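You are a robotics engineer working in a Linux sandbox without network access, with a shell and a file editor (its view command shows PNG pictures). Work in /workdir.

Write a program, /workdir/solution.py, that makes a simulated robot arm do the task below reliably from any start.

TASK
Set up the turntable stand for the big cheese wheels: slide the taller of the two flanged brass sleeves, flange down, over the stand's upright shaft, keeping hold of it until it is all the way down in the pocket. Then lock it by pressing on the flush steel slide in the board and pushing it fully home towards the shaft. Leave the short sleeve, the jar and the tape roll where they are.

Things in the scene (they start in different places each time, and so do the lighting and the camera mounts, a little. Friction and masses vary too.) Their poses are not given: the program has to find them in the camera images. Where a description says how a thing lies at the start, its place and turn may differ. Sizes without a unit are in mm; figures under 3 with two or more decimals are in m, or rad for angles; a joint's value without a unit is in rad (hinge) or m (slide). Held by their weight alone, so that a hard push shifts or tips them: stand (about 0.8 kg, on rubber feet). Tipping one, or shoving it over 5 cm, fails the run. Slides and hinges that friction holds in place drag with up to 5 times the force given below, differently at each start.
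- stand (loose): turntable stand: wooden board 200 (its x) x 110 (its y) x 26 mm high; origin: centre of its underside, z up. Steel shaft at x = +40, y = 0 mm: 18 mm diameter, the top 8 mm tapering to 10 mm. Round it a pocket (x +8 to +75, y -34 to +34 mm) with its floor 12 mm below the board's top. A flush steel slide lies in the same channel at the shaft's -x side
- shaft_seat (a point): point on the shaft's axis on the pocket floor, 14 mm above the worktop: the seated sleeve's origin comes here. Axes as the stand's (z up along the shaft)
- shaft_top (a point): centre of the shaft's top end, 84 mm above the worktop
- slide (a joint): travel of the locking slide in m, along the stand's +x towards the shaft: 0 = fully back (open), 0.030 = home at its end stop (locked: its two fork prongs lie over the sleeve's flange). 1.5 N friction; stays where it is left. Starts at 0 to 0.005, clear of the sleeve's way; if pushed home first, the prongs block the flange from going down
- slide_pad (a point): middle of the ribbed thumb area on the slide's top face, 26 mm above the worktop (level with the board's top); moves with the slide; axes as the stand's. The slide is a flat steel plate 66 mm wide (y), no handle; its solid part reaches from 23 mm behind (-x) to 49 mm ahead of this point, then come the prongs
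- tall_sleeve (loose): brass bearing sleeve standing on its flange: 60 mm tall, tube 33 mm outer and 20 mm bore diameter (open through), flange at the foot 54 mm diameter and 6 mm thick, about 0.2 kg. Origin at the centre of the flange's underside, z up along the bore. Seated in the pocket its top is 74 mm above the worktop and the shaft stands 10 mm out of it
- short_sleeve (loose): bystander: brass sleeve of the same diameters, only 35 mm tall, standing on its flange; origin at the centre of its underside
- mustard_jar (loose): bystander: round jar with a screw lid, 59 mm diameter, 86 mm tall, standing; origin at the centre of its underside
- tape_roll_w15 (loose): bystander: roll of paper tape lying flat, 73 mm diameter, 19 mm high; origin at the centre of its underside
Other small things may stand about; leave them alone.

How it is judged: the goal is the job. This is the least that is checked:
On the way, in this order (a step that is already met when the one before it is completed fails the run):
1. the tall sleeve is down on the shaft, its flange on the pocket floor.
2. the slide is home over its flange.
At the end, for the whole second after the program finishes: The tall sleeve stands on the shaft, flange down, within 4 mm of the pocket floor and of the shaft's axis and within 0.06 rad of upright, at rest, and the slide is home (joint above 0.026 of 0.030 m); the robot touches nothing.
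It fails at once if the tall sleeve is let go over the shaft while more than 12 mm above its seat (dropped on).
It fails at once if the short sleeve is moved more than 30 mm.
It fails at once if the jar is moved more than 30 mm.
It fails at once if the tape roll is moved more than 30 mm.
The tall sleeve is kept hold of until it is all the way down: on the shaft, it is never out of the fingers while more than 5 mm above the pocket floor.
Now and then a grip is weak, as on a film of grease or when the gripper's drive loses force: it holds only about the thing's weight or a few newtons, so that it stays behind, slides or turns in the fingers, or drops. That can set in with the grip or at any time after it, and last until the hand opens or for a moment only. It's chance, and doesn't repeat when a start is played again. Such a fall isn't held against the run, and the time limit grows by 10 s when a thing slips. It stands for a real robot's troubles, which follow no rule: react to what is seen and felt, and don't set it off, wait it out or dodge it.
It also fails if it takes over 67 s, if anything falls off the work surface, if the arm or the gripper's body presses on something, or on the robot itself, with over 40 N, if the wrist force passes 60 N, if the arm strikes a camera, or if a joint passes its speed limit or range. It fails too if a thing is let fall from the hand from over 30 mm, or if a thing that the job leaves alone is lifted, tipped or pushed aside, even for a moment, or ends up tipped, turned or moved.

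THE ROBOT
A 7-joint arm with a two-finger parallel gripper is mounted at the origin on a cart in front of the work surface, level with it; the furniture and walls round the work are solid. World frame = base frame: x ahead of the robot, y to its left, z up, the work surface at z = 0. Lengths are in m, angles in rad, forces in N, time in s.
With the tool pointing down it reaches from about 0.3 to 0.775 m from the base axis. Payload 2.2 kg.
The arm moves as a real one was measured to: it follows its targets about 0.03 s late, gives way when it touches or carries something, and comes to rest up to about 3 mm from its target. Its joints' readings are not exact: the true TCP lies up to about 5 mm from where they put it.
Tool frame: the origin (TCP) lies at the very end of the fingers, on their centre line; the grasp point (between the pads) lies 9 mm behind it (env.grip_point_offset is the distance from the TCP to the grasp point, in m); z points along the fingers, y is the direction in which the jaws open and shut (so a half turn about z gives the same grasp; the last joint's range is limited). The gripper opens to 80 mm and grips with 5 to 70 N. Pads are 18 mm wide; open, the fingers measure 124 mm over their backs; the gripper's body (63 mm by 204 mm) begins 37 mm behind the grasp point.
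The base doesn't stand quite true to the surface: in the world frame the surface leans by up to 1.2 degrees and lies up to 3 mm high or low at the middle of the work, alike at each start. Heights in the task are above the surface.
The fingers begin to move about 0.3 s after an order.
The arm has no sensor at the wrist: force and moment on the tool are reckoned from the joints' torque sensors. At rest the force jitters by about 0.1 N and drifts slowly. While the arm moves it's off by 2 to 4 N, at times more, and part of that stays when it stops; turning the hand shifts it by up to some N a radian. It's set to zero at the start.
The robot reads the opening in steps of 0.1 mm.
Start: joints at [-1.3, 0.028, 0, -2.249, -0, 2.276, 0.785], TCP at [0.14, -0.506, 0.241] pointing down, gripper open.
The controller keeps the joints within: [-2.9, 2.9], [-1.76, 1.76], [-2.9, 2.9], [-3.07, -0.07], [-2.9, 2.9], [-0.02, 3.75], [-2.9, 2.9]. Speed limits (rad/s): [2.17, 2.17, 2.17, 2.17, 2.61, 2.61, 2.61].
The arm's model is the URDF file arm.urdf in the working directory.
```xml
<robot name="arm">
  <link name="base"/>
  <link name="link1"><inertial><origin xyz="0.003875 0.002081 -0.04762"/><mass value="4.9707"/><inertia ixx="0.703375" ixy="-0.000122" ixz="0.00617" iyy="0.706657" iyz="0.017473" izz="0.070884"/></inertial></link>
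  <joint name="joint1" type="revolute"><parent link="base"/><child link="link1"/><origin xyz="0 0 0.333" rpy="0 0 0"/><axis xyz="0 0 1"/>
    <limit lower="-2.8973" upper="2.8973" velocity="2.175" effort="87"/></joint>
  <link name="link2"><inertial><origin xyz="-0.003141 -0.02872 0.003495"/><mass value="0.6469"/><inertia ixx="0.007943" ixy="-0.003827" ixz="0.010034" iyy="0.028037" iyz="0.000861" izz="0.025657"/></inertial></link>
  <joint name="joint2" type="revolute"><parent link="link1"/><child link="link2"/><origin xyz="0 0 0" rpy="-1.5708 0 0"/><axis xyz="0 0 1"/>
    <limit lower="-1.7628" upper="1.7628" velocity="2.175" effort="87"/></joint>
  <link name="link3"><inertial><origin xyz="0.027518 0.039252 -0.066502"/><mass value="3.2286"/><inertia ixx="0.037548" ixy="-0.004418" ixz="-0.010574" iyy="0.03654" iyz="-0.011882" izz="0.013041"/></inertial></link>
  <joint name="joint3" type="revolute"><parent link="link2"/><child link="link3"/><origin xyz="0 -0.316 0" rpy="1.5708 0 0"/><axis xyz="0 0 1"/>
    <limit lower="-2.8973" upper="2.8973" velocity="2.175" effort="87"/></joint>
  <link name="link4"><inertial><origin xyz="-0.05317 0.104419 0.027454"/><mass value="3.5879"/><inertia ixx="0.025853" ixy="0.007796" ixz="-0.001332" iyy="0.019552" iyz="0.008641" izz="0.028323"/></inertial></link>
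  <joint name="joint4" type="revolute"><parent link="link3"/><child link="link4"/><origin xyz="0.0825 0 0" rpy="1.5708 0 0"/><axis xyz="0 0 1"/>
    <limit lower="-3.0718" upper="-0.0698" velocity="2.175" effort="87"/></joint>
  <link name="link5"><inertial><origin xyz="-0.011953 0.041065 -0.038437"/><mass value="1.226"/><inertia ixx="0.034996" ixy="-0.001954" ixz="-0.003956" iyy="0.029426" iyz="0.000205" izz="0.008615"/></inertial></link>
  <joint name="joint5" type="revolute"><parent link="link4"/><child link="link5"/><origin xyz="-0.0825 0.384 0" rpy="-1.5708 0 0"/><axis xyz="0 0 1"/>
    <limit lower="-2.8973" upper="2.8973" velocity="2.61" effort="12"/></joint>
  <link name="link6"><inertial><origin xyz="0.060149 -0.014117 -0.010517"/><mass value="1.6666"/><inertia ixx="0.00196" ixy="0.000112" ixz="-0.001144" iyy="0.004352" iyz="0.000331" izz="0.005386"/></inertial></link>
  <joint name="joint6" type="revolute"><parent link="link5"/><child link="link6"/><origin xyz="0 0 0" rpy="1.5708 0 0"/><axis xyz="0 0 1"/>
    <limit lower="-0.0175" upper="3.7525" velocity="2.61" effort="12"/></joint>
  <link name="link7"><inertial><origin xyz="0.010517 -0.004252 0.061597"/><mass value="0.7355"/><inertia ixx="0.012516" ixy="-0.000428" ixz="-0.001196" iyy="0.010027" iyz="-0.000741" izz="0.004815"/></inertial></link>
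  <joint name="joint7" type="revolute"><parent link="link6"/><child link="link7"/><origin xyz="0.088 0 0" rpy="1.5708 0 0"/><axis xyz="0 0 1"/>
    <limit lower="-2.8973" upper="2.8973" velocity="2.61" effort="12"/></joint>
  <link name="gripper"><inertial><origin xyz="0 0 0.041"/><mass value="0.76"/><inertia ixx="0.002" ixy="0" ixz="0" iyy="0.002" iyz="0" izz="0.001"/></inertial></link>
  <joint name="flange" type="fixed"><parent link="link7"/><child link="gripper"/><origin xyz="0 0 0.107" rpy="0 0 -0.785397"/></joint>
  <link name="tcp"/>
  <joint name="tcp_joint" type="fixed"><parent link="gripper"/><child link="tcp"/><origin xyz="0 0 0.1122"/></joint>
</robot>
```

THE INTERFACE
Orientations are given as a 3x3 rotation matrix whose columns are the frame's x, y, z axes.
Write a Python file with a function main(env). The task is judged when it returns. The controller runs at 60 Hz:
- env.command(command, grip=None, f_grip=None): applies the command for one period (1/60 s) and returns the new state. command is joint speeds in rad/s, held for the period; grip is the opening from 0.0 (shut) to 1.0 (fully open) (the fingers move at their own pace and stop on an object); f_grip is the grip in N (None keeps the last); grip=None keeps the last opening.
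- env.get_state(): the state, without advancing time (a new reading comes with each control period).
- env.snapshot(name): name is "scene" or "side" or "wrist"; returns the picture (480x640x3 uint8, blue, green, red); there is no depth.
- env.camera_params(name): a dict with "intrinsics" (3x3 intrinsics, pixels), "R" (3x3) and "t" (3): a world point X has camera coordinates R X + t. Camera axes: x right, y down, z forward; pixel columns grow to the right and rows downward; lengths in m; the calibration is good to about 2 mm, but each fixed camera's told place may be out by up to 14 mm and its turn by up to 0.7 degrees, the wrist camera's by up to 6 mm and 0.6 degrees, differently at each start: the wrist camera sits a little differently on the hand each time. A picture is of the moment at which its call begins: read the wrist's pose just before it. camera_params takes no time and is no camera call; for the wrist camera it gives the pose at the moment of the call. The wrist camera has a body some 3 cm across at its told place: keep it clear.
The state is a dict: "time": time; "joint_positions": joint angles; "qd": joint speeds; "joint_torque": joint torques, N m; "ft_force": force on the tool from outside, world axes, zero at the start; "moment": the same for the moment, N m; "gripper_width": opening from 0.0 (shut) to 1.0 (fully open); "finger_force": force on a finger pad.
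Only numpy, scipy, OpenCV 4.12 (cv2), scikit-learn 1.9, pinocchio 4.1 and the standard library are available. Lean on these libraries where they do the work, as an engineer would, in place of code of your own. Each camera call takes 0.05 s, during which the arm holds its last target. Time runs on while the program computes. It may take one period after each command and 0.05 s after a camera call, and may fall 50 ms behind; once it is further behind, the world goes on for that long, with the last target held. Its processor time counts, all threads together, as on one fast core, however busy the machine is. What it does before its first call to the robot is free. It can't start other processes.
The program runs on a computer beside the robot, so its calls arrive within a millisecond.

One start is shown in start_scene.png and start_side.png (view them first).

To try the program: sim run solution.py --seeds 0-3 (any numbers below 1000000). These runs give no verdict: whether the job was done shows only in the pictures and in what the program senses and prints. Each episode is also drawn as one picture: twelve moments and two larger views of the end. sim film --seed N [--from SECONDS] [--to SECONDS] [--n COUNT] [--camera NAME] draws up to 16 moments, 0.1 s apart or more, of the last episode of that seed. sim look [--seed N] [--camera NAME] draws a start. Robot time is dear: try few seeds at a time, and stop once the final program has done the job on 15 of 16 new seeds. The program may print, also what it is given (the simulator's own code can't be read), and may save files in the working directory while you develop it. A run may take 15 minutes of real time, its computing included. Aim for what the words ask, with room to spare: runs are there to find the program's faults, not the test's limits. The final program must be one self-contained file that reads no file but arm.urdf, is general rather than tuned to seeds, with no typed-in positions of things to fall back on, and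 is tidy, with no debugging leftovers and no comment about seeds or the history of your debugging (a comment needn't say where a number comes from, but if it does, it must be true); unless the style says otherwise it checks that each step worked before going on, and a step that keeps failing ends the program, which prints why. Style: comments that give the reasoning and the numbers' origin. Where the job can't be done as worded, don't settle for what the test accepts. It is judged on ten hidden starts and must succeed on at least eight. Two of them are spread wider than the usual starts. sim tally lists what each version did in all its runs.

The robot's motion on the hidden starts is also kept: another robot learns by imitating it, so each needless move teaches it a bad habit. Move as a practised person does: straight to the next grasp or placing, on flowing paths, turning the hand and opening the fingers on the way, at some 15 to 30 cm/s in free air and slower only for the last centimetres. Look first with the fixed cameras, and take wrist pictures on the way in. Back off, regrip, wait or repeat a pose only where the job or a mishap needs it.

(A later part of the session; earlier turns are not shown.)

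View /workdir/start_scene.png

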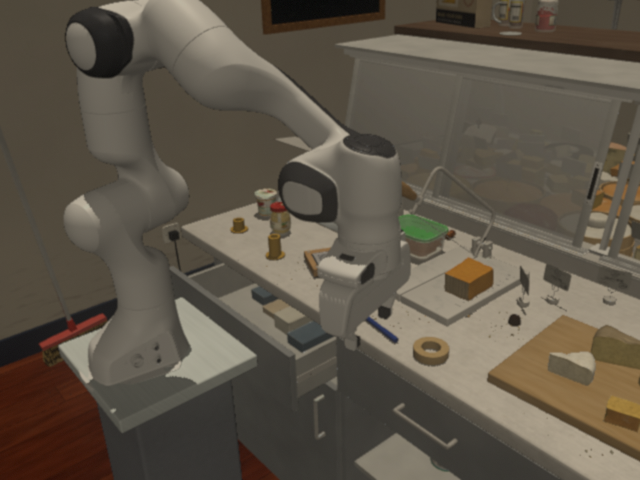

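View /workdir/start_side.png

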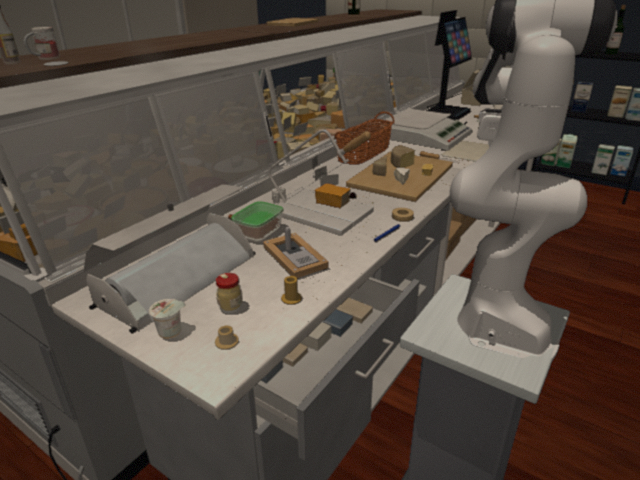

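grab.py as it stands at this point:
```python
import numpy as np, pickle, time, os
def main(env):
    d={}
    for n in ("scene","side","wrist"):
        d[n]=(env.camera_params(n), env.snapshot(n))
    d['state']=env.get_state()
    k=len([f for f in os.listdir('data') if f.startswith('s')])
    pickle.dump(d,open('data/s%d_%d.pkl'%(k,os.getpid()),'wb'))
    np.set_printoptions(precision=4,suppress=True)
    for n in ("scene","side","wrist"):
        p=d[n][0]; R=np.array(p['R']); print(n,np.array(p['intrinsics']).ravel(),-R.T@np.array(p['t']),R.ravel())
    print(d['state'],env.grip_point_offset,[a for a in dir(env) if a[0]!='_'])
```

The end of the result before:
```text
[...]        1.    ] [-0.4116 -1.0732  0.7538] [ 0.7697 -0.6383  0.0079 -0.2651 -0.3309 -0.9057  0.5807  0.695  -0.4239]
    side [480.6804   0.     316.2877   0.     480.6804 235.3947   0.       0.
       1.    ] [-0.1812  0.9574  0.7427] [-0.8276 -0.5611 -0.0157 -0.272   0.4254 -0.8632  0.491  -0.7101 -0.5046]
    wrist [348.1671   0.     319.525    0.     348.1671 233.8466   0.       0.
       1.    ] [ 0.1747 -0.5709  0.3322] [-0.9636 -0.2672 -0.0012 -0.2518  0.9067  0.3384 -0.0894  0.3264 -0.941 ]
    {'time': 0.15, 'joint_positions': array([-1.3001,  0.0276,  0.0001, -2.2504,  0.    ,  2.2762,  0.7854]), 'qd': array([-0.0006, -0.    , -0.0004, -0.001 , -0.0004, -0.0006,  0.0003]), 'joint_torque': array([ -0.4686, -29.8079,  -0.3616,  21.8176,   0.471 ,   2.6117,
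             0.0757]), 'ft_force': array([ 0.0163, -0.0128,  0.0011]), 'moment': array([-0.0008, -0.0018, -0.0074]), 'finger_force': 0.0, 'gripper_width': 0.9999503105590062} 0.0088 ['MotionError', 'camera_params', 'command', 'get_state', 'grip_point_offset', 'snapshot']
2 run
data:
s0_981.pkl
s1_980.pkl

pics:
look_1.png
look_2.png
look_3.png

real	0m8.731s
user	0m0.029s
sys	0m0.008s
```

```bash
cd /workdir; rm data/*; cat > grab.py <<'E'
import numpy as np, pickle, hashlib
def main(env):
    d={}
    for n in ("scene","side","wrist"):
        d[n]=(env.camera_params(n), env.snapshot(n))
    d['state']=env.get_state()
    h=hashlib.md5(np.array(d['side'][0]['t']).tobytes()).hexdigest()[:6]
    pickle.dump(d,open('data/start_%s.pkl'%h,'wb')); print(h)
E
sim run grab.py --seeds 0-23 | grep -E '^seed|^    ' | paste - - | tee seeds.txt
cat > common.py <<'E'
import pickle,numpy as np,cv2
S={int(l.split()[1][:-1]):l.split()[-1] for l in open('seeds.txt')}
def load(s): return pickle.load(open('data/start_%s.pkl'%S[s],'rb'))
def ortho(p,img,z=0,x=(0.2,0.8),y=(-0.4,0.6),res=0.002):
    K,R,t=[np.array(p[k]) for k in ('intrinsics','R','t')]
    X,Y=np.meshgrid(np.arange(x[1],x[0],-res),np.arange(y[1],y[0],-res),indexing='ij')
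    P=np.stack([X,Y,X*0+z],-1)@R.T+t; u=P@K.T; u=(u[...,:2]/u[...,2:]).astype(np.float32)
    return cv2.remap(img,u[...,0],u[...,1],cv2.INTER_CUBIC)
def grid(L,n): 
    while len(L)%n: L.append(L[0]*0)
    return np.vstack([np.hstack(L[i:i+n]) for i in range(0,len(L),n)])
E
python -c "
from common import *
cv2.imwrite('pics/a.png',grid([cv2.resize(load(s)['side'][1][180:400,110:430],None,fx=1.5,fy=1.5) for s in range(12)],4))
cv2.imwrite('pics/b.png',grid([ortho(*load(s)['side']) for s in range(12,24)],3))
cv2.imwrite('pics/c.png',load(0)['wrist'][1])
"
```

View /workdir/pics/a.png

View /workdir/pics/b.png

View /workdir/pics/c.png

```text
seed 0: ran (1.45 s)	    43f779
seed 1: ran (1.45 s)	    b41bd7
seed 2: ran (1.45 s)	    c440e2
seed 3: ran (1.45 s)	    d17f50
seed 4: ran (1.45 s)	    28c1fd
seed 5: ran (1.45 s)	    e1480c
seed 6: ran (1.45 s)	    b66d75
seed 7: ran (1.45 s)	    9aeea7
seed 8: ran (1.45 s)	    e5ab5a
seed 9: ran (1.45 s)	    0235b2
seed 10: ran (1.45 s)	    27575a
seed 11: ran (1.45 s)	    85a053
seed 12: ran (1.45 s)	    daa15a
seed 13: ran (1.45 s)	    8d9157
seed 14: ran (1.45 s)	    3c5284
seed 15: ran (1.45 s)	    72b588
seed 16: ran (1.45 s)	    676ac3
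seed 17: ran (1.45 s)	    a4c2bc
seed 18: ran (1.45 s)	    9abcc1
seed 19: ran (1.45 s)	    dba7fd
seed 20: ran (1.45 s)	    e763ab
seed 21: ran (1.45 s)	    bfc449
seed 22: ran (1.45 s)	    421d9b
seed 23: ran (1.45 s)	    5b3625
```

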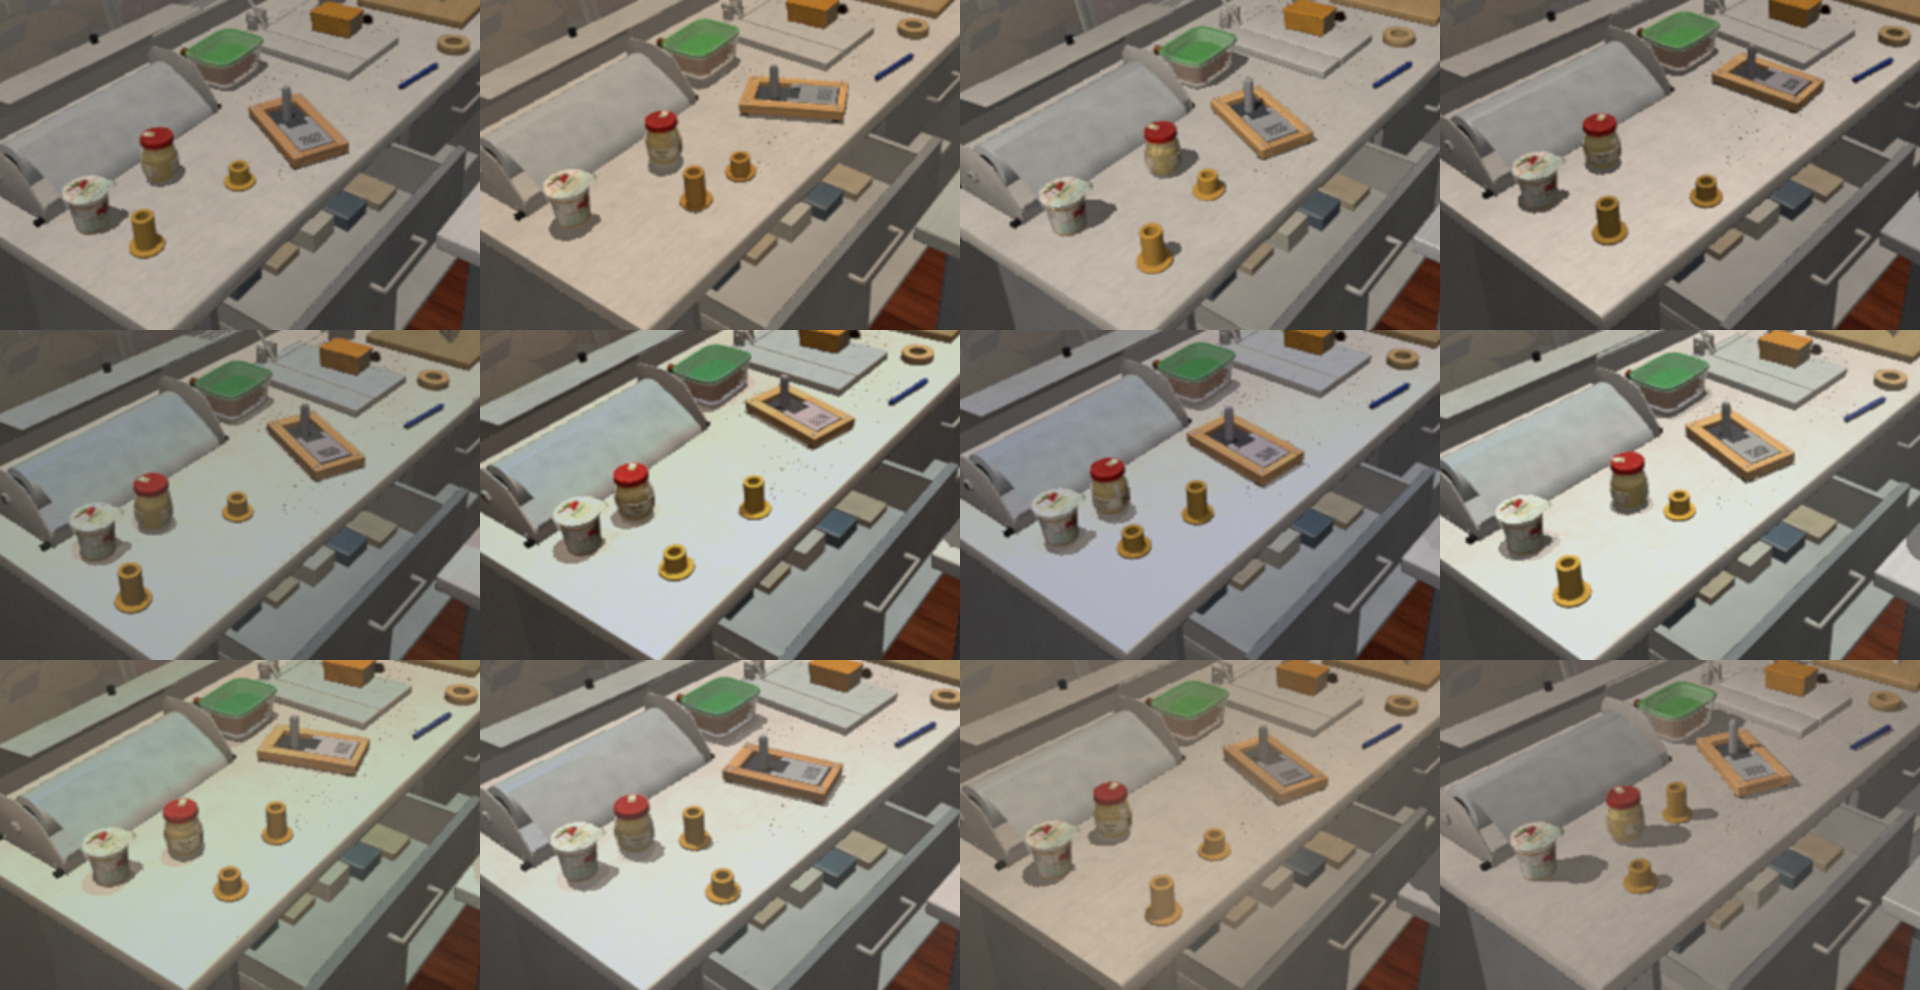

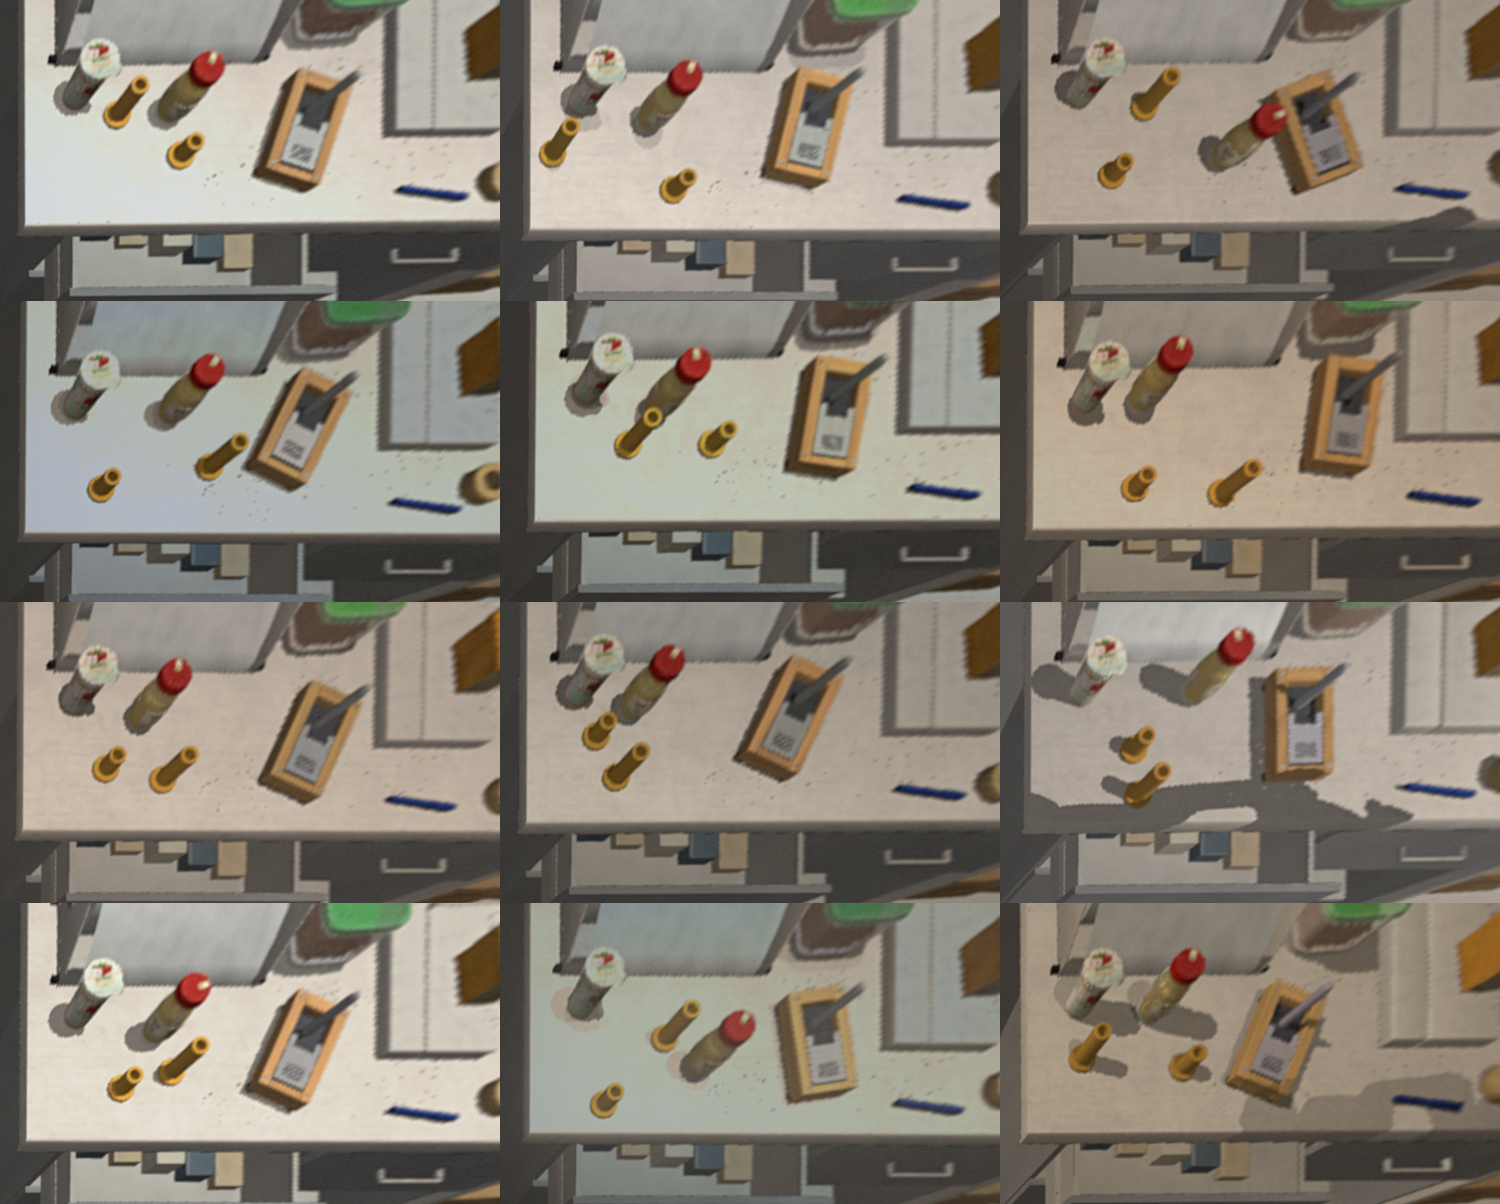

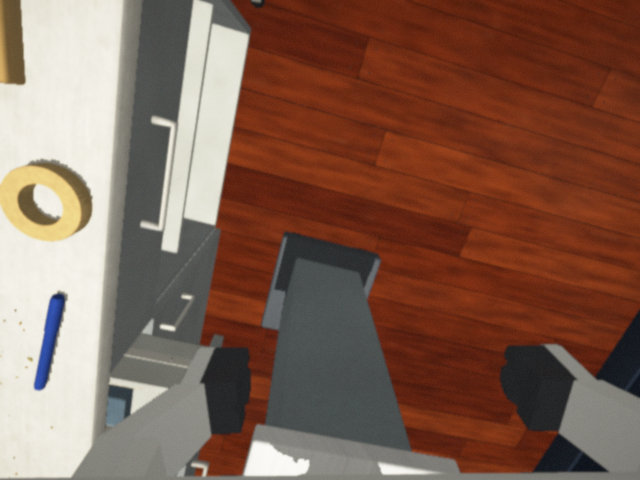

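```bash
cd /workdir; python -c "
from common import *
L=[]
for s in (0,5,10,11,16,20,22,23):
    p,im=load(s)['side']
    o=ortho(p,im,x=(0.36,0.65),y=(-0.3,0.5),res=0.01)
    w=np.median(o.reshape(-1,3),0); print(s,w)
    f=im.astype(np.float32)/w
    y=1-f[...,0]/np.maximum(f[...,2],.02)
    h=(f[...,1]-f[...,0])/np.maximum(f[...,2]-f[...,0],.02)
    c=np.s_[190:380,130:430]
    L+=[im[c],cv2.applyColorMap(np.uint8(np.clip(y,0,1)*255),cv2.COLORMAP_JET)[c],cv2.applyColorMap(np.uint8(np.clip(h*(y>.25),0,1)*255),cv2.COLORMAP_JET)[c]]
cv2.imwrite('pics/a.png',grid(L,6))
cv2.imwrite('pics/b.png',grid([cv2.resize(load(s)['wrist'][1][300:480,130:640],None,fx=1.8,fy=1.8) for s in range(8)],2))
import pinocchio as pin
m=pin.buildModelFromUrdf('arm.urdf');d=m.createData()
for s in range(3):
  D=load(s);pin.framesForwardKinematics(m,d,D['state']['joint_positions']);T=d.oMf[m.getFrameId('tcp')]
  p=D['wrist'][0];R=np.array(p['R']);c=-R.T@p['t'];print(T.rotation.T@(c-T.translation),R@T.rotation)
"
```

View /workdir/pics/a.png

View /workdir/pics/b.png

```text
0 [151. 161. 171.]
5 [197. 211. 205.]
10 [148. 167. 181.]
11 [135. 146. 157.]
16 [170. 187. 187.]
20 [150. 160. 171.]
22 [153. 170. 170.]
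23 [120. 138. 154.]
[ 0.07234471 -0.01559841 -0.09193694] [[-2.84687502e-04  9.99999339e-01  1.11398417e-03]
 [-9.41648832e-01  1.06888025e-04 -3.36596890e-01]
 [-3.36596787e-01 -1.14480682e-03  9.41648179e-01]]
[ 0.07234273 -0.01559977 -0.0919333 ] [[-2.87162509e-04  9.99999338e-01  1.11459324e-03]
 [-9.41646267e-01  1.04771181e-04 -3.36604065e-01]
 [-3.36603959e-01 -1.14621263e-03  9.41645613e-01]]
[ 0.07234467 -0.01559747 -0.09193941] [[-2.95014941e-04  9.99999332e-01  1.11754487e-03]
 [-9.41651074e-01  9.83540493e-05 -3.36590618e-01]
 [-3.36590503e-01 -1.15163659e-03  9.41650416e-01]]
```

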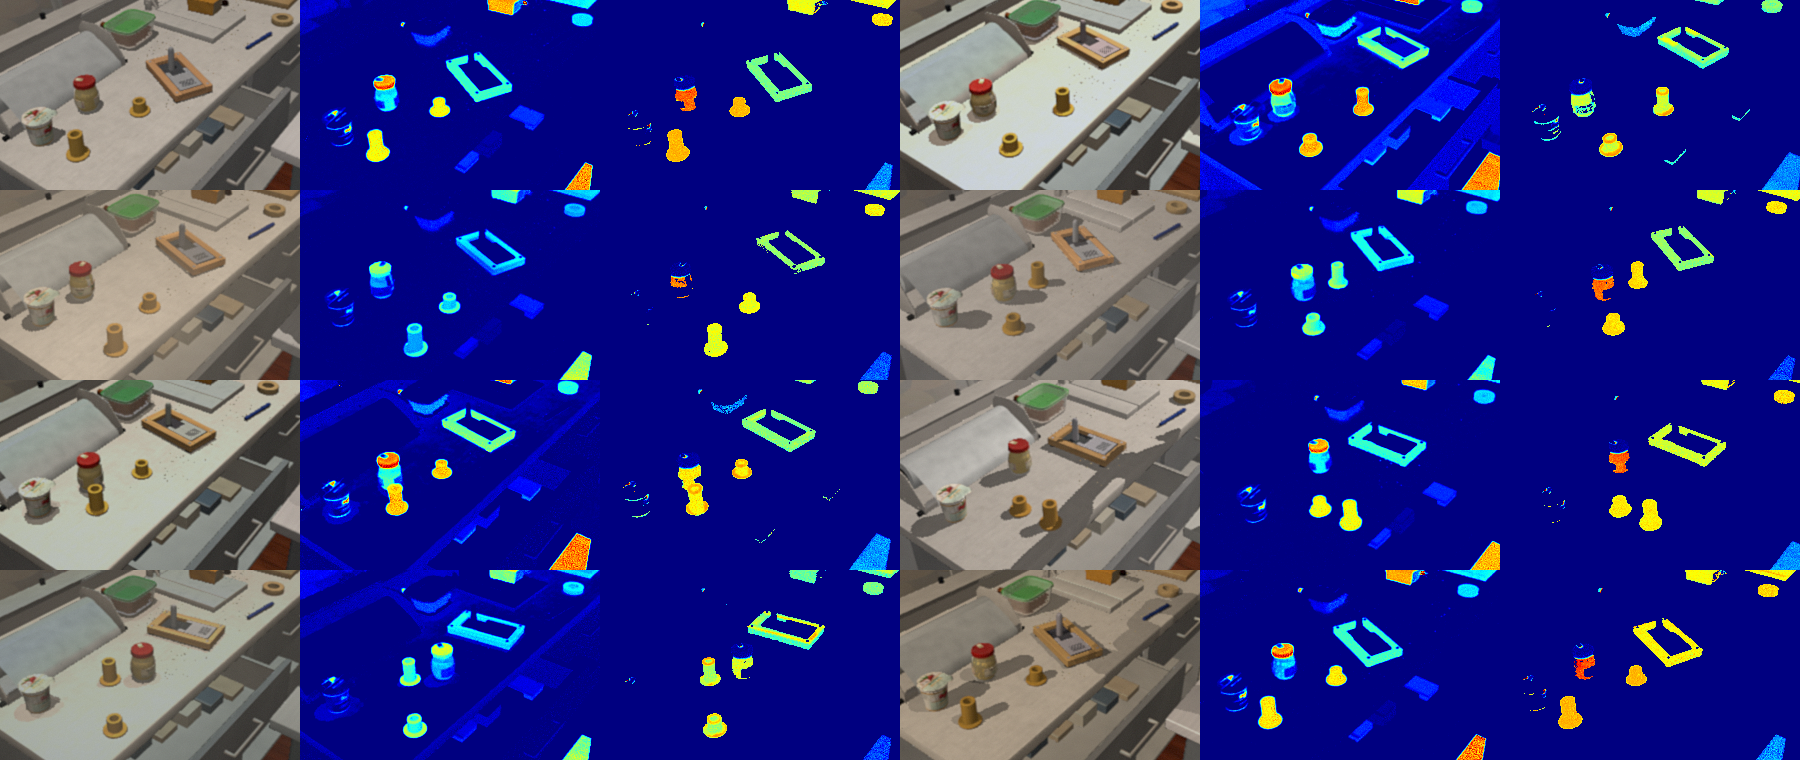

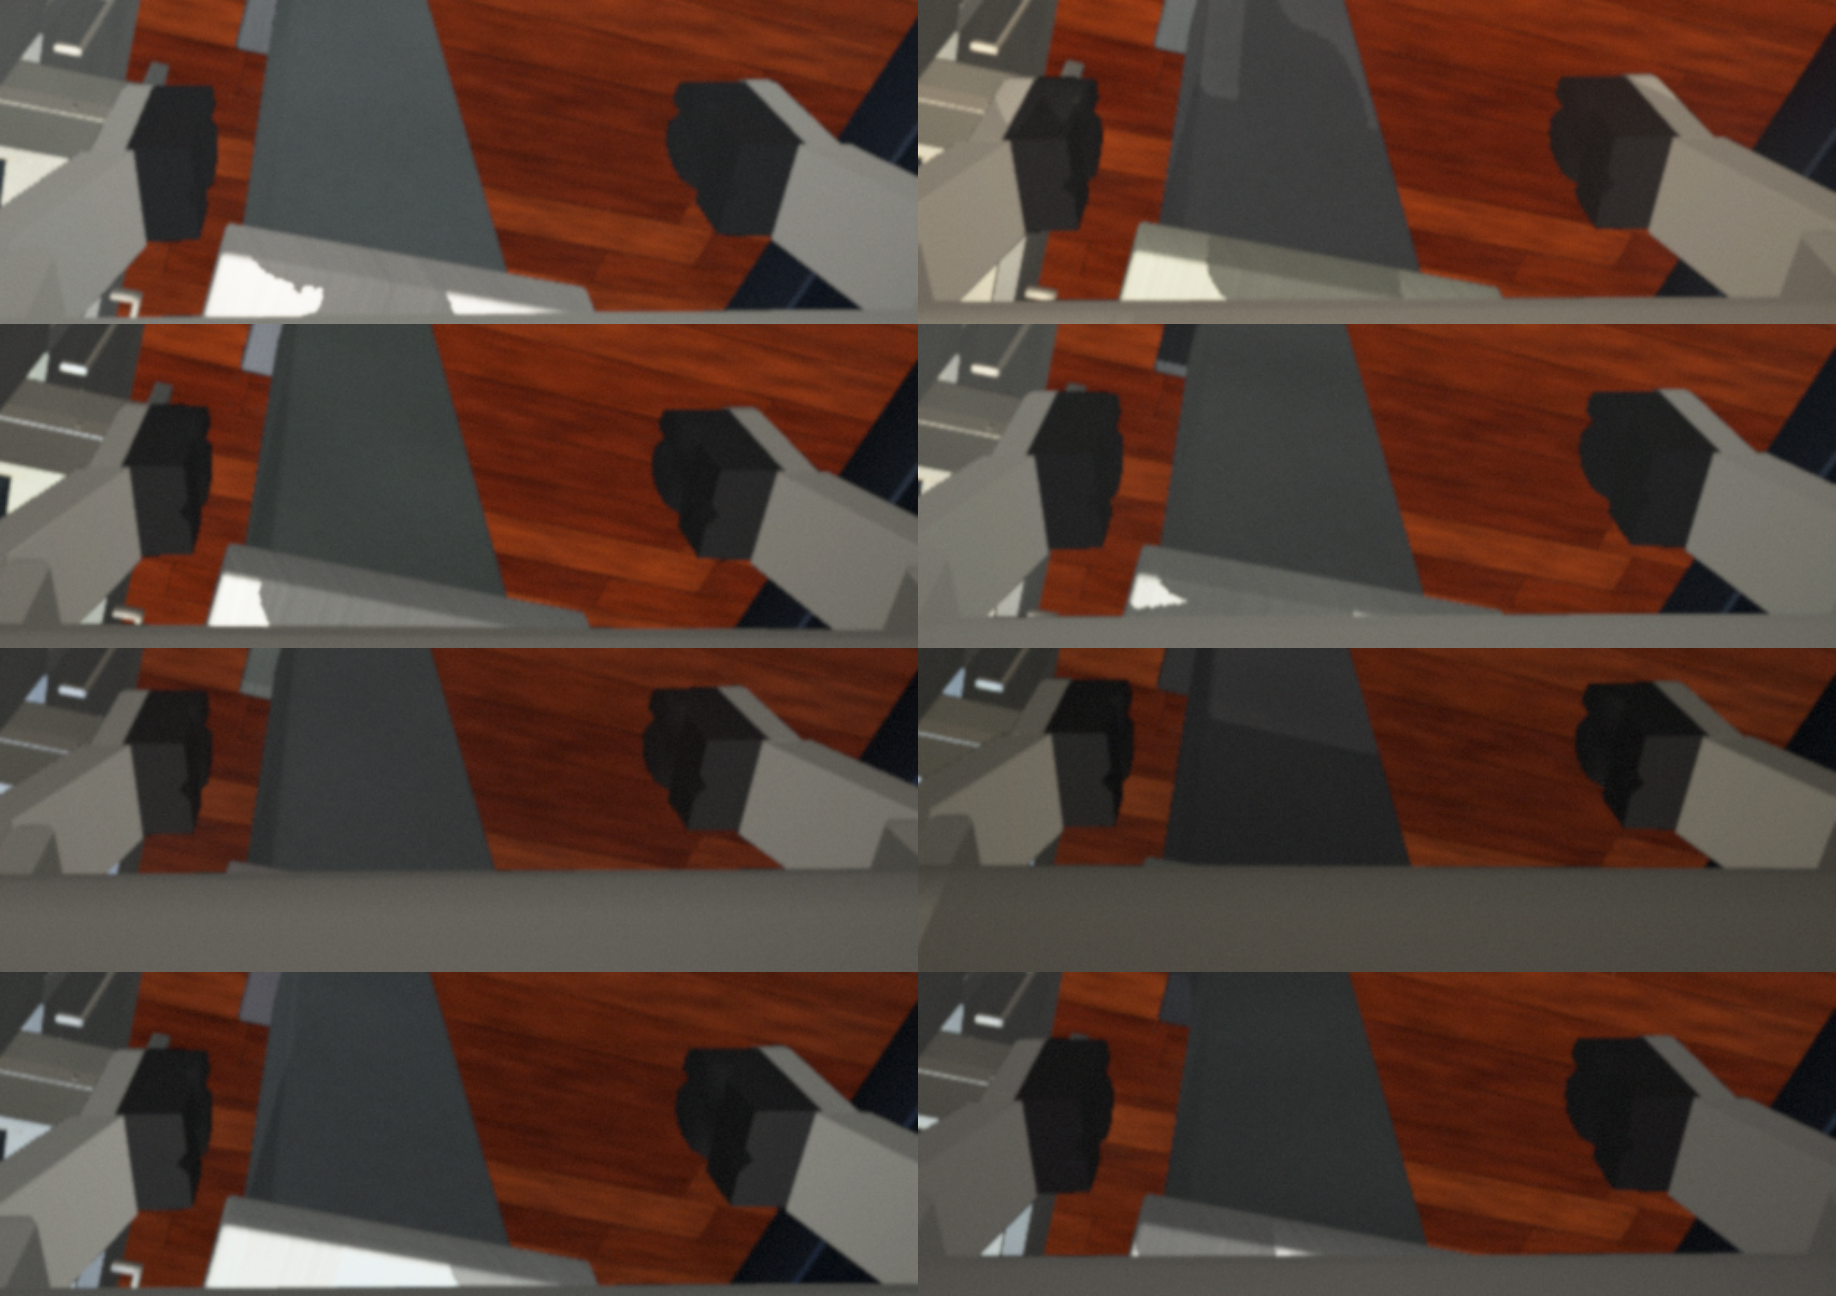

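```bash
cd /workdir; cat > coarse.py <<'E'
import cv2, numpy as np
MM=1e-3
class View:
    def __init__(s,p,img):
        s.K,s.R,s.t=[np.array(p[k],float) for k in ('intrinsics','R','t')]; s.img=img
        s.eye=-s.R.T@s.t
    def project(s,P):
        u=(P@s.R.T+s.t)@s.K.T
        return u[...,:2]/u[...,2:]
def sample(im,uv):
    sh=uv.shape[:-1]
    u=np.clip(np.rint(uv[...,0]),0,im.shape[1]-1).astype(int); v=np.clip(np.rint(uv[...,1]),0,im.shape[0]-1).astype(int)
    return im[v,u]
def reach(step):
    x,y=np.meshgrid(np.arange(0.25,0.8,step),np.arange(-0.7,0.7,step))
    P=np.stack([x.ravel(),y.ravel(),0*x.ravel()],1); r=np.hypot(P[:,0],P[:,1])
    return P[(r>0.28)&(r<0.82)]
def colours(v):
    px=sample(v.img,v.project(reach(0.02))).astype(np.float32)
    lum=px.sum(1); white=np.median(px[lum>np.percentile(lum,60)],0)
    b,g,r=cv2.split(cv2.GaussianBlur(v.img,(3,3),0.6).astype(np.float32)/white)
    sat=np.clip(1-b/np.maximum(r,.05),0,1); hue=(g-b)/np.maximum(r-b,.02)
    v.warm=sat*((hue>.33)&(hue<1.15)); v.red=sat*(hue<.25); v.grey=(b+g+r)/3
def ring(r,z,n=24):
    a=np.arange(n)*2*np.pi/n
    return np.stack([r*np.cos(a),r*np.sin(a),np.full(n,z)],1)
def match(v,im,solids,P,margin=3):
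    """best NCC of silhouette near P"""
    polys=[cv2.convexHull(v.project(s+P).astype(np.float32)) for s in solids]
    a=np.vstack(polys)[:,0]; lo=np.floor(a.min(0)).astype(int)-margin-1; hi=np.ceil(a.max(0)).astype(int)+margin+2
    T=np.zeros(((hi-lo)[1]*4,(hi-lo)[0]*4),np.uint8)
    for p in polys: cv2.fillConvexPoly(T,np.rint((p-lo)*4+1.5).astype(np.int32),255)
    T=cv2.GaussianBlur(cv2.resize(T,None,fx=.25,fy=.25,interpolation=cv2.INTER_AREA).astype(np.float32)/255,(3,3),0.8)
    return T,lo
def sleeve(h): return [np.vstack([ring(.027,0),ring(.027,.006)]),np.vstack([ring(.0165,0),ring(.0165,h)])]
def find_round(v,im,solids,mid,thr=.22):
    from scipy import ndimage
    G=reach(0.004)
    outl=np.vstack(solids)
    c=v.project(G+[0,0,mid]); G=G[(sample(im,c)>thr)&(c>0).all(1)&(c<[640,480]).all(1)]
    # template in metric, facing the camera
    out=[]
    for cell in np.unique(np.floor(G[:,:2]/.08),axis=0):
        g=G[(np.floor(G[:,:2]/.08)==cell).all(1)]; P=g.mean(0)
        T,lo=match(v,im,solids,P)
        off=np.rint(v.project(g)-v.project(P)+lo).astype(int)
        a=np.maximum(off.min(0),0); b=np.minimum(off.max(0)+T.shape[::-1],[640,480])
        if (b-a<T.shape[::-1]).any(): continue
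        S=cv2.matchTemplate(im[a[1]:b[1],a[0]:b[0]],T,cv2.TM_CCOEFF_NORMED)
        s=sample(S,off-a); i=s.argmax(); out.append((s[i],g[i]))
    out.sort(key=lambda o:-o[0]); keep=[]
    for s,p in out:
        if all(np.linalg.norm(p-q)>.05 for _,q in keep): keep.append((s,p))
    return keep
def Rz(a): c,s=np.cos(a),np.sin(a); return np.array([[c,-s,0],[s,c,0],[0,0,1]])
def rect(x0,x1,y,z,n=7,m=4):
    xs=np.linspace(x0,x1,n); ys=np.linspace(-y,y,m+2)[1:-1]
    return np.array([(x,s*y,z) for x in xs for s in (-1,1)]+[(x,b,z) for x in (x0,x1) for b in ys])
def find_stand(v):
    wood=rect(-.092,.09,.045,.026); hollow=rect(-.065,.03,.02,.026,5,1); outer=np.vstack([rect(-.113,.113,.068,.026),rect(-.113,.113,.068,0)])
    im=np.clip(v.warm/.3,0,1)
    def score(G,yaws):
        best=(-9,)
        for a in yaws:
            f=lambda M:sample(im,v.project(G[:,None]+M@Rz(a).T))
            o=f(outer).reshape(len(G),2,-1).min(1)
            s=f(wood).mean(1)-.5*f(hollow).mean(1)-.5*o.mean(1); i=s.argmax()
            if s[i]>best[0]: best=(s[i],G[i],a)
        return best
    G=reach(.012); near=sample(im,v.project(G[:,None]+ring(.07,.026,12))).mean(1)
    G=G[(near>.15)&(sample(im,v.project(G+[0,0,.026]))<.5)]
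    s,P,a=score(G,np.arange(-np.pi/2,np.pi/2,.15))
    d=np.arange(-4,5)*.003; G=P+np.array([(x,y,0) for x in d for y in d])
    s,P,a=score(G,a+np.arange(-4,5)*.035)
    lum=[sample(v.grey,v.project(P+rect(.03,.065,.02,.026,4,2)@Rz(a+k*np.pi).T)).mean() for k in (0,1)]
    return s,P,a,lum
E
cat > t1.py <<'E'
from common import *; from coarse import *; import time
np.set_printoptions(precision=3,suppress=True)
for s in range(24):
    D=load(s); print('seed',s)
    for n in ('side','scene'):
        t=time.time();v=View(*D[n]); colours(v)
        f=lambda L:' '.join('%.2f(%.3f,%.3f)'%(a,*b[:2]) for a,b in L[:3])
        print('  ',n,'T',f(find_round(v,v.warm,sleeve(.06),.02)),'| S',f(find_round(v,v.warm,sleeve(.035),.02)),'| J',f(find_round(v,v.red,[np.vstack([ring(.027,.072),ring(.027,.086)])],.075)[:2]),end=' ')
        if n=='side': a=find_stand(v); print('| st %.2f'%a[0],a[1][:2],'%.2f'%a[2],np.array(a[3]),end='')
        print(' %.2fs'%(time.time()-t))
E
python t1.py
```

```text
seed 0
   side T 0.92(0.470,0.448) 0.77(0.458,0.252) 0.63(0.582,0.304) | S 0.93(0.458,0.252) 0.81(0.478,0.444) 0.73(0.586,0.304) | J 0.88(0.574,0.316) 0.26(0.526,-0.268) | st 0.98 [0.457 0.098] -0.56 [0.397 0.789] 1.01s
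   scene T 0.97(0.514,0.452) 0.72(0.494,0.244) 0.66(0.634,0.336) | S 0.92(0.498,0.248) 0.78(0.514,0.452) 0.71(0.662,0.380) | J 0.79(0.618,0.320) 0.34(0.538,0.372)  0.31s
seed 1
   side T 0.95(0.462,0.300) 0.79(0.446,0.204) 0.72(0.550,0.024) | S 0.96(0.446,0.204) 0.83(0.462,0.300) 0.65(0.550,0.028) | J 0.87(0.578,0.244) 0.27(0.562,-0.324) | st 0.99 [ 0.493 -0.019] 0.42 [0.426 0.734] 0.40s
   scene T 0.88(0.482,0.320) 0.76(0.606,0.272) 0.73(0.422,-0.024) | S 0.79(0.462,0.208) 0.78(0.422,-0.020) 0.73(0.482,0.320) | J 0.58(0.586,0.264) 0.30(0.534,0.368)  0.23s
seed 2
   side T 0.96(0.446,0.436) 0.81(0.486,0.268) 0.66(0.250,-0.380) | S 0.97(0.486,0.268) 0.85(0.450,0.436) 0.74(0.474,-0.380) | J 0.89(0.586,0.268) 0.32(0.566,-0.292) | st 0.99 [0.529 0.074] -0.37 [0.441 0.766] 0.43s
   scene T 0.96(0.438,0.448) 0.79(0.474,0.272) 0.59(0.594,0.300) | S 0.97(0.474,0.272) 0.79(0.438,0.448) 0.68(0.454,-0.408) | J 0.79(0.578,0.284) 0.31(0.526,0.384)  0.26s
seed 3
   side T 0.95(0.466,0.420) 0.78(0.410,0.264) 0.58(0.614,-0.052) | S 0.96(0.410,0.264) 0.81(0.470,0.416) 0.73(0.450,-0.444) | J 0.91(0.610,0.304) 0.29(0.570,-0.348) | st 0.98 [ 0.541 -0.085] 0.08 [0.334 0.677] 0.40s
   scene T 0.95(0.446,0.412) 0.75(0.594,0.312) 0.60(0.378,0.240) | S 0.95(0.386,0.256) 0.79(0.446,0.412) 0.68(0.618,0.352) | J 0.67(0.570,0.320) 0.32(0.514,0.344)  0.21s
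seed 4
   side T 0.91(0.462,0.488) 0.76(0.482,0.244) 0.61(0.574,0.344) | S 0.93(0.482,0.244) 0.78(0.466,0.484) 0.75(0.582,0.340) | J 0.90(0.566,0.348) 0.41(0.550,-0.300) | st 0.98 [0.496 0.014] -0.41 [0.418 0.751] 0.44s
   scene T 0.96(0.458,0.484) 0.76(0.482,0.236) 0.56(0.578,0.364) | S 0.96(0.482,0.236) 0.75(0.458,0.484) 0.64(0.494,0.548) | J 0.89(0.566,0.348) 0.20(0.538,-0.496)  0.25s
seed 5
   side T 0.96(0.434,0.228) 0.77(0.442,0.404) 0.61(0.594,0.340) | S 0.92(0.446,0.400) 0.83(0.434,0.228) 0.75(0.454,-0.404) | J 0.90(0.586,0.340) 0.28(0.638,0.076) | st 0.97 [ 0.538 -0.037] -0.22 [0.329 0.78 ] 0.51s
   scene T 0.95(0.418,0.212) 0.75(0.586,0.344) 0.75(0.430,0.384) | S 0.94(0.430,0.384) 0.81(0.422,0.216) 0.72(0.602,0.372) | J 0.91(0.566,0.332) 0.55(0.642,-0.164)  0.25s
seed 6
   side T 0.93(0.474,0.272) 0.77(0.498,0.392) 0.58(0.718,-0.380) | S 0.97(0.498,0.392) 0.82(0.474,0.268) 0.73(0.458,-0.416) | J 0.89(0.602,0.340) 0.37(0.566,-0.332) | st 0.97 [0.52  0.089] -0.00 [0.422 0.755] 0.45s
   scene T 0.79(0.474,0.300) 0.74(0.610,0.392) 0.64(0.494,0.420) | S 0.82(0.494,0.420) 0.68(0.474,0.300) 0.65(0.638,0.436) | J 0.82(0.598,0.388) 0.25(0.562,-0.480)  0.25s
seed 7
   side T 0.93(0.462,0.480) 0.78(0.474,0.244) 0.63(0.562,0.272) | S 0.94(0.474,0.244) 0.81(0.466,0.480) 0.72(0.566,0.264) | J 0.90(0.554,0.276) 0.36(0.658,0.080) | st 0.98 [0.517 0.041] -0.15 [0.419 0.707] 0.42s
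   scene T 0.95(0.458,0.468) 0.67(0.462,0.224) 0.55(0.594,0.332) | S 0.92(0.466,0.228) 0.77(0.458,0.468) 0.71(0.590,0.328) | J 0.89(0.550,0.268) 0.32(0.518,0.352)  0.25s
seed 8
   side T 0.94(0.446,0.196) 0.78(0.422,0.344) 0.64(0.610,-0.012) | S 0.93(0.422,0.344) 0.79(0.450,0.188) 0.74(0.402,-0.444) | J 0.93(0.550,0.308) 0.55(0.666,0.040) | st 1.00 [ 0.538 -0.061] 0.23 [0.456 0.831] 0.41s
   scene T 0.90(0.458,0.208) 0.78(0.430,0.344) 0.60(0.466,-0.020) | S 0.96(0.434,0.348) 0.79(0.458,0.208) 0.73(0.470,-0.016) | J 0.88(0.562,0.328) -0.19(0.614,0.424)  0.22s
seed 9
   side T 0.94(0.498,0.308) 0.74(0.378,0.372) 0.63(0.558,0.124) | S 0.90(0.382,0.368) 0.76(0.498,0.308) 0.68(0.574,0.368) | J 0.89(0.562,0.376) 0.21(0.590,0.484) | st 0.98 [0.499 0.083] 0.33 [0.385 0.765] 0.38s
   scene T 0.89(0.530,0.312) 0.79(0.402,0.368) 0.62(0.598,0.392) | S 0.97(0.406,0.376) 0.78(0.530,0.312) 0.60(0.418,-0.424) | J 0.91(0.598,0.392) 0.32(0.562,-0.480)  0.23s
seed 10
   side T 0.93(0.394,0.432) 0.79(0.426,0.280) 0.57(0.602,0.340) | S 0.95(0.430,0.276) 0.79(0.394,0.432) 0.73(0.422,-0.364) | J 0.88(0.590,0.344) 0.24(0.606,0.464) | st 0.95 [0.49  0.029] -0.30 [0.56  0.751] 0.38s
   scene T 0.98(0.426,0.444) 0.80(0.458,0.280) 0.80(0.642,0.364) | S 0.98(0.458,0.280) 0.82(0.426,0.444) 0.69(0.678,0.416) | J 0.91(0.642,0.368) 0.32(0.562,0.400)  0.26s
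seed 11
   side T 0.98(0.562,0.192) 0.78(0.478,0.364) 0.68(0.258,-0.428) | S 0.95(0.478,0.360) 0.82(0.562,0.192) 0.68(0.606,0.280) | J 0.91(0.586,0.288) 0.25(0.562,0.468) | st 0.96 [ 0.571 -0.007] -0.52 [0.549 0.866] 0.39s
   scene T 0.92(0.502,0.172) 0.78(0.422,0.332) 0.55(0.422,0.000) | S 0.96(0.422,0.332) 0.80(0.506,0.176) 0.67(0.426,-0.436) | J 0.88(0.526,0.272) 0.32(0.518,-0.512)  0.26s
seed 12
   side T 0.97(0.570,0.368) 0.79(0.490,0.240) 0.65(0.250,-0.408) | S 0.96(0.490,0.240) 0.84(0.570,0.368) 0.79(0.430,-0.384) | J 0.88(0.574,0.264) 0.35(0.570,-0.316) | st 0.97 [0.52  0.023] -0.34 [0.323 0.792] 0.42s
   scene T 0.91(0.562,0.348) 0.56(0.594,0.400) 0.56(0.478,0.216) | S 0.91(0.482,0.216) 0.71(0.598,0.400) 0.69(0.562,0.348) | J 0.63(0.562,0.252) 0.31(0.542,-0.516)  0.21s
seed 13
   side T 0.96(0.490,0.496) 0.79(0.418,0.260) 0.60(0.698,-0.360) | S 0.94(0.422,0.252) 0.84(0.494,0.496) 0.77(0.422,-0.400) | J 0.87(0.558,0.308) 0.28(0.550,-0.312) | st 0.98 [0.529 0.008] -0.12 [0.381 0.79 ] 0.42s
   scene T 0.98(0.506,0.504) 0.79(0.430,0.256) 0.63(0.578,0.316) | S 0.96(0.434,0.260) 0.79(0.506,0.504) 0.68(0.542,0.564) | J 0.90(0.570,0.320) 0.30(0.558,-0.500)  0.25s
seed 14
   side T 0.97(0.582,0.316) 0.79(0.446,0.380) 0.65(0.258,-0.428) | S 0.95(0.446,0.380) 0.82(0.586,0.312) 0.73(0.462,-0.404) | J 0.87(0.482,0.160) 0.27(0.590,-0.324) | st 0.98 [0.523 0.002] 0.31 [0.373 0.737] 0.41s
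   scene T 0.81(0.446,0.412) 0.73(0.490,0.204) 0.72(0.622,0.400) | S 0.98(0.450,0.416) 0.87(0.626,0.408) 0.78(0.434,0.032) | J 0.90(0.482,0.204) 0.36(0.530,0.404)  0.21s
seed 15
   side T 0.86(0.470,0.184) 0.76(0.422,0.400) 0.61(0.578,0.268) | S 0.92(0.422,0.400) 0.80(0.470,0.180) 0.80(0.422,-0.348) | J 0.88(0.574,0.264) 0.30(0.634,0.096) | st 0.95 [0.532 0.023] -0.56 [0.33  0.812] 0.51s
   scene T 0.92(0.490,0.168) 0.75(0.446,0.388) 0.52(0.458,0.024) | S 0.95(0.446,0.388) 0.83(0.490,0.172) 0.64(0.438,-0.388) | J 0.88(0.602,0.264) 0.38(0.526,0.356)  0.26s
seed 16
   side T 0.89(0.514,0.348) 0.80(0.510,0.180) 0.62(0.258,-0.444) | S 0.96(0.514,0.176) 0.81(0.514,0.348) 0.73(0.458,-0.432) | J 0.90(0.586,0.288) 0.42(0.702,0.060) | st 1.00 [ 0.553 -0.028] -0.11 [0.373 0.793] 0.41s
   scene T 0.96(0.506,0.364) 0.76(0.506,0.200) 0.65(0.454,0.020) | S 0.96(0.506,0.200) 0.79(0.510,0.372) 0.78(0.458,0.028) | J 0.89(0.574,0.320) 0.30(0.538,-0.508)  0.23s
seed 17
   side T 0.97(0.414,0.160) 0.80(0.422,0.336) 0.59(0.718,-0.388) | S 0.96(0.426,0.332) 0.82(0.414,0.160) 0.64(0.614,0.316) | J 0.87(0.598,0.324) 0.30(0.566,-0.344) | st 0.99 [ 0.559 -0.058] -0.11 [0.374 0.694] 0.39s
   scene T 0.97(0.418,0.188) 0.79(0.426,0.352) 0.61(0.398,0.308) | S 0.97(0.426,0.356) 0.83(0.418,0.188) 0.64(0.438,-0.444) | J 0.84(0.594,0.360) 0.34(0.522,0.372)  0.22s
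seed 18
   side T 0.94(0.442,0.280) 0.76(0.462,0.392) 0.61(0.570,0.324) | S 0.95(0.466,0.392) 0.82(0.446,0.276) 0.71(0.406,-0.392) | J 0.88(0.562,0.324) 0.28(0.550,-0.284) | st 0.97 [0.502 0.005] -0.51 [0.375 0.736] 0.42s
   scene T 0.82(0.466,0.260) 0.61(0.490,0.380) 0.55(0.594,0.308) | S 0.80(0.490,0.380) 0.70(0.466,0.260) 0.60(0.418,-0.436) | J 0.91(0.594,0.324) 0.29(0.546,0.376)  0.20s
seed 19
   side T 0.96(0.446,0.372) 0.79(0.530,0.412) 0.66(0.250,-0.408) | S 0.94(0.530,0.412) 0.83(0.450,0.372) 0.80(0.434,-0.384) | J 0.88(0.582,0.344) 0.28(0.570,-0.304) | st 0.99 [0.544 0.044] -0.45 [0.345 0.719] 0.42s
   scene T 0.83(0.406,0.356) 0.68(0.542,0.328) 0.57(0.494,0.400) | S 0.79(0.490,0.396) 0.69(0.406,0.356) 0.66(0.394,-0.404) | J 0.88(0.538,0.332) 0.30(0.510,-0.500)  0.27s
seed 20
   side T 0.97(0.410,0.328) 0.81(0.502,0.336) 0.68(0.250,-0.396) | S 0.97(0.502,0.336) 0.84(0.414,0.324) 0.80(0.450,-0.400) | J 0.90(0.614,0.216) 0.28(0.582,-0.332) | st 0.99 [0.535 0.026] 0.04 [0.408 0.818] 0.40s
   scene T 0.99(0.418,0.332) 0.80(0.506,0.332) 0.51(0.630,0.256) | S 0.98(0.506,0.332) 0.82(0.418,0.332) 0.66(0.438,-0.404) | J 0.86(0.622,0.228) 0.35(0.534,0.356)  0.25s
seed 21
   side T 0.92(0.462,0.260) 0.63(0.422,0.368) 0.60(0.678,-0.344) | S 0.93(0.426,0.360) 0.82(0.462,0.256) 0.71(0.406,-0.380) | J 0.87(0.534,0.300) 0.31(0.526,-0.284) | st 0.99 [0.481 0.029] -0.48 [0.319 0.735] 0.43s
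   scene T 0.90(0.518,0.292) 0.80(0.482,0.396) 0.53(0.450,0.064) | S 0.97(0.486,0.400) 0.76(0.518,0.292) 0.60(0.462,-0.412) | J 0.85(0.602,0.348) 0.33(0.554,0.408)  0.23s
seed 22
   side T 0.94(0.530,0.272) 0.79(0.394,0.396) 0.60(0.478,0.212) | S 0.94(0.394,0.396) 0.80(0.530,0.272) 0.72(0.422,-0.392) | J 0.90(0.470,0.216) 0.38(0.642,0.060) | st 0.99 [ 0.496 -0.01 ] 0.11 [0.459 0.854] 0.36s
   scene T 0.75(0.382,0.372) 0.63(0.462,0.188) 0.54(0.354,0.316) | S 0.95(0.382,0.372) 0.64(0.706,-0.252) 0.60(0.414,-0.428) | J 0.88(0.454,0.192) 0.33(0.494,0.332)  0.23s
seed 23
   side T 0.97(0.486,0.440) 0.78(0.470,0.240) 0.59(0.706,-0.344) | S 0.95(0.470,0.236) 0.83(0.490,0.436) 0.76(0.430,-0.388) | J 0.88(0.582,0.304) 0.27(0.562,-0.304) | st 0.97 [0.508 0.077] -0.37 [0.45  0.789] 0.41s
   scene T 0.96(0.510,0.452) 0.73(0.482,0.240) 0.61(0.614,0.320) | S 0.94(0.486,0.244) 0.77(0.510,0.452) 0.65(0.546,0.516) | J 0.81(0.602,0.320) 0.32(0.534,0.376)  0.24s
```

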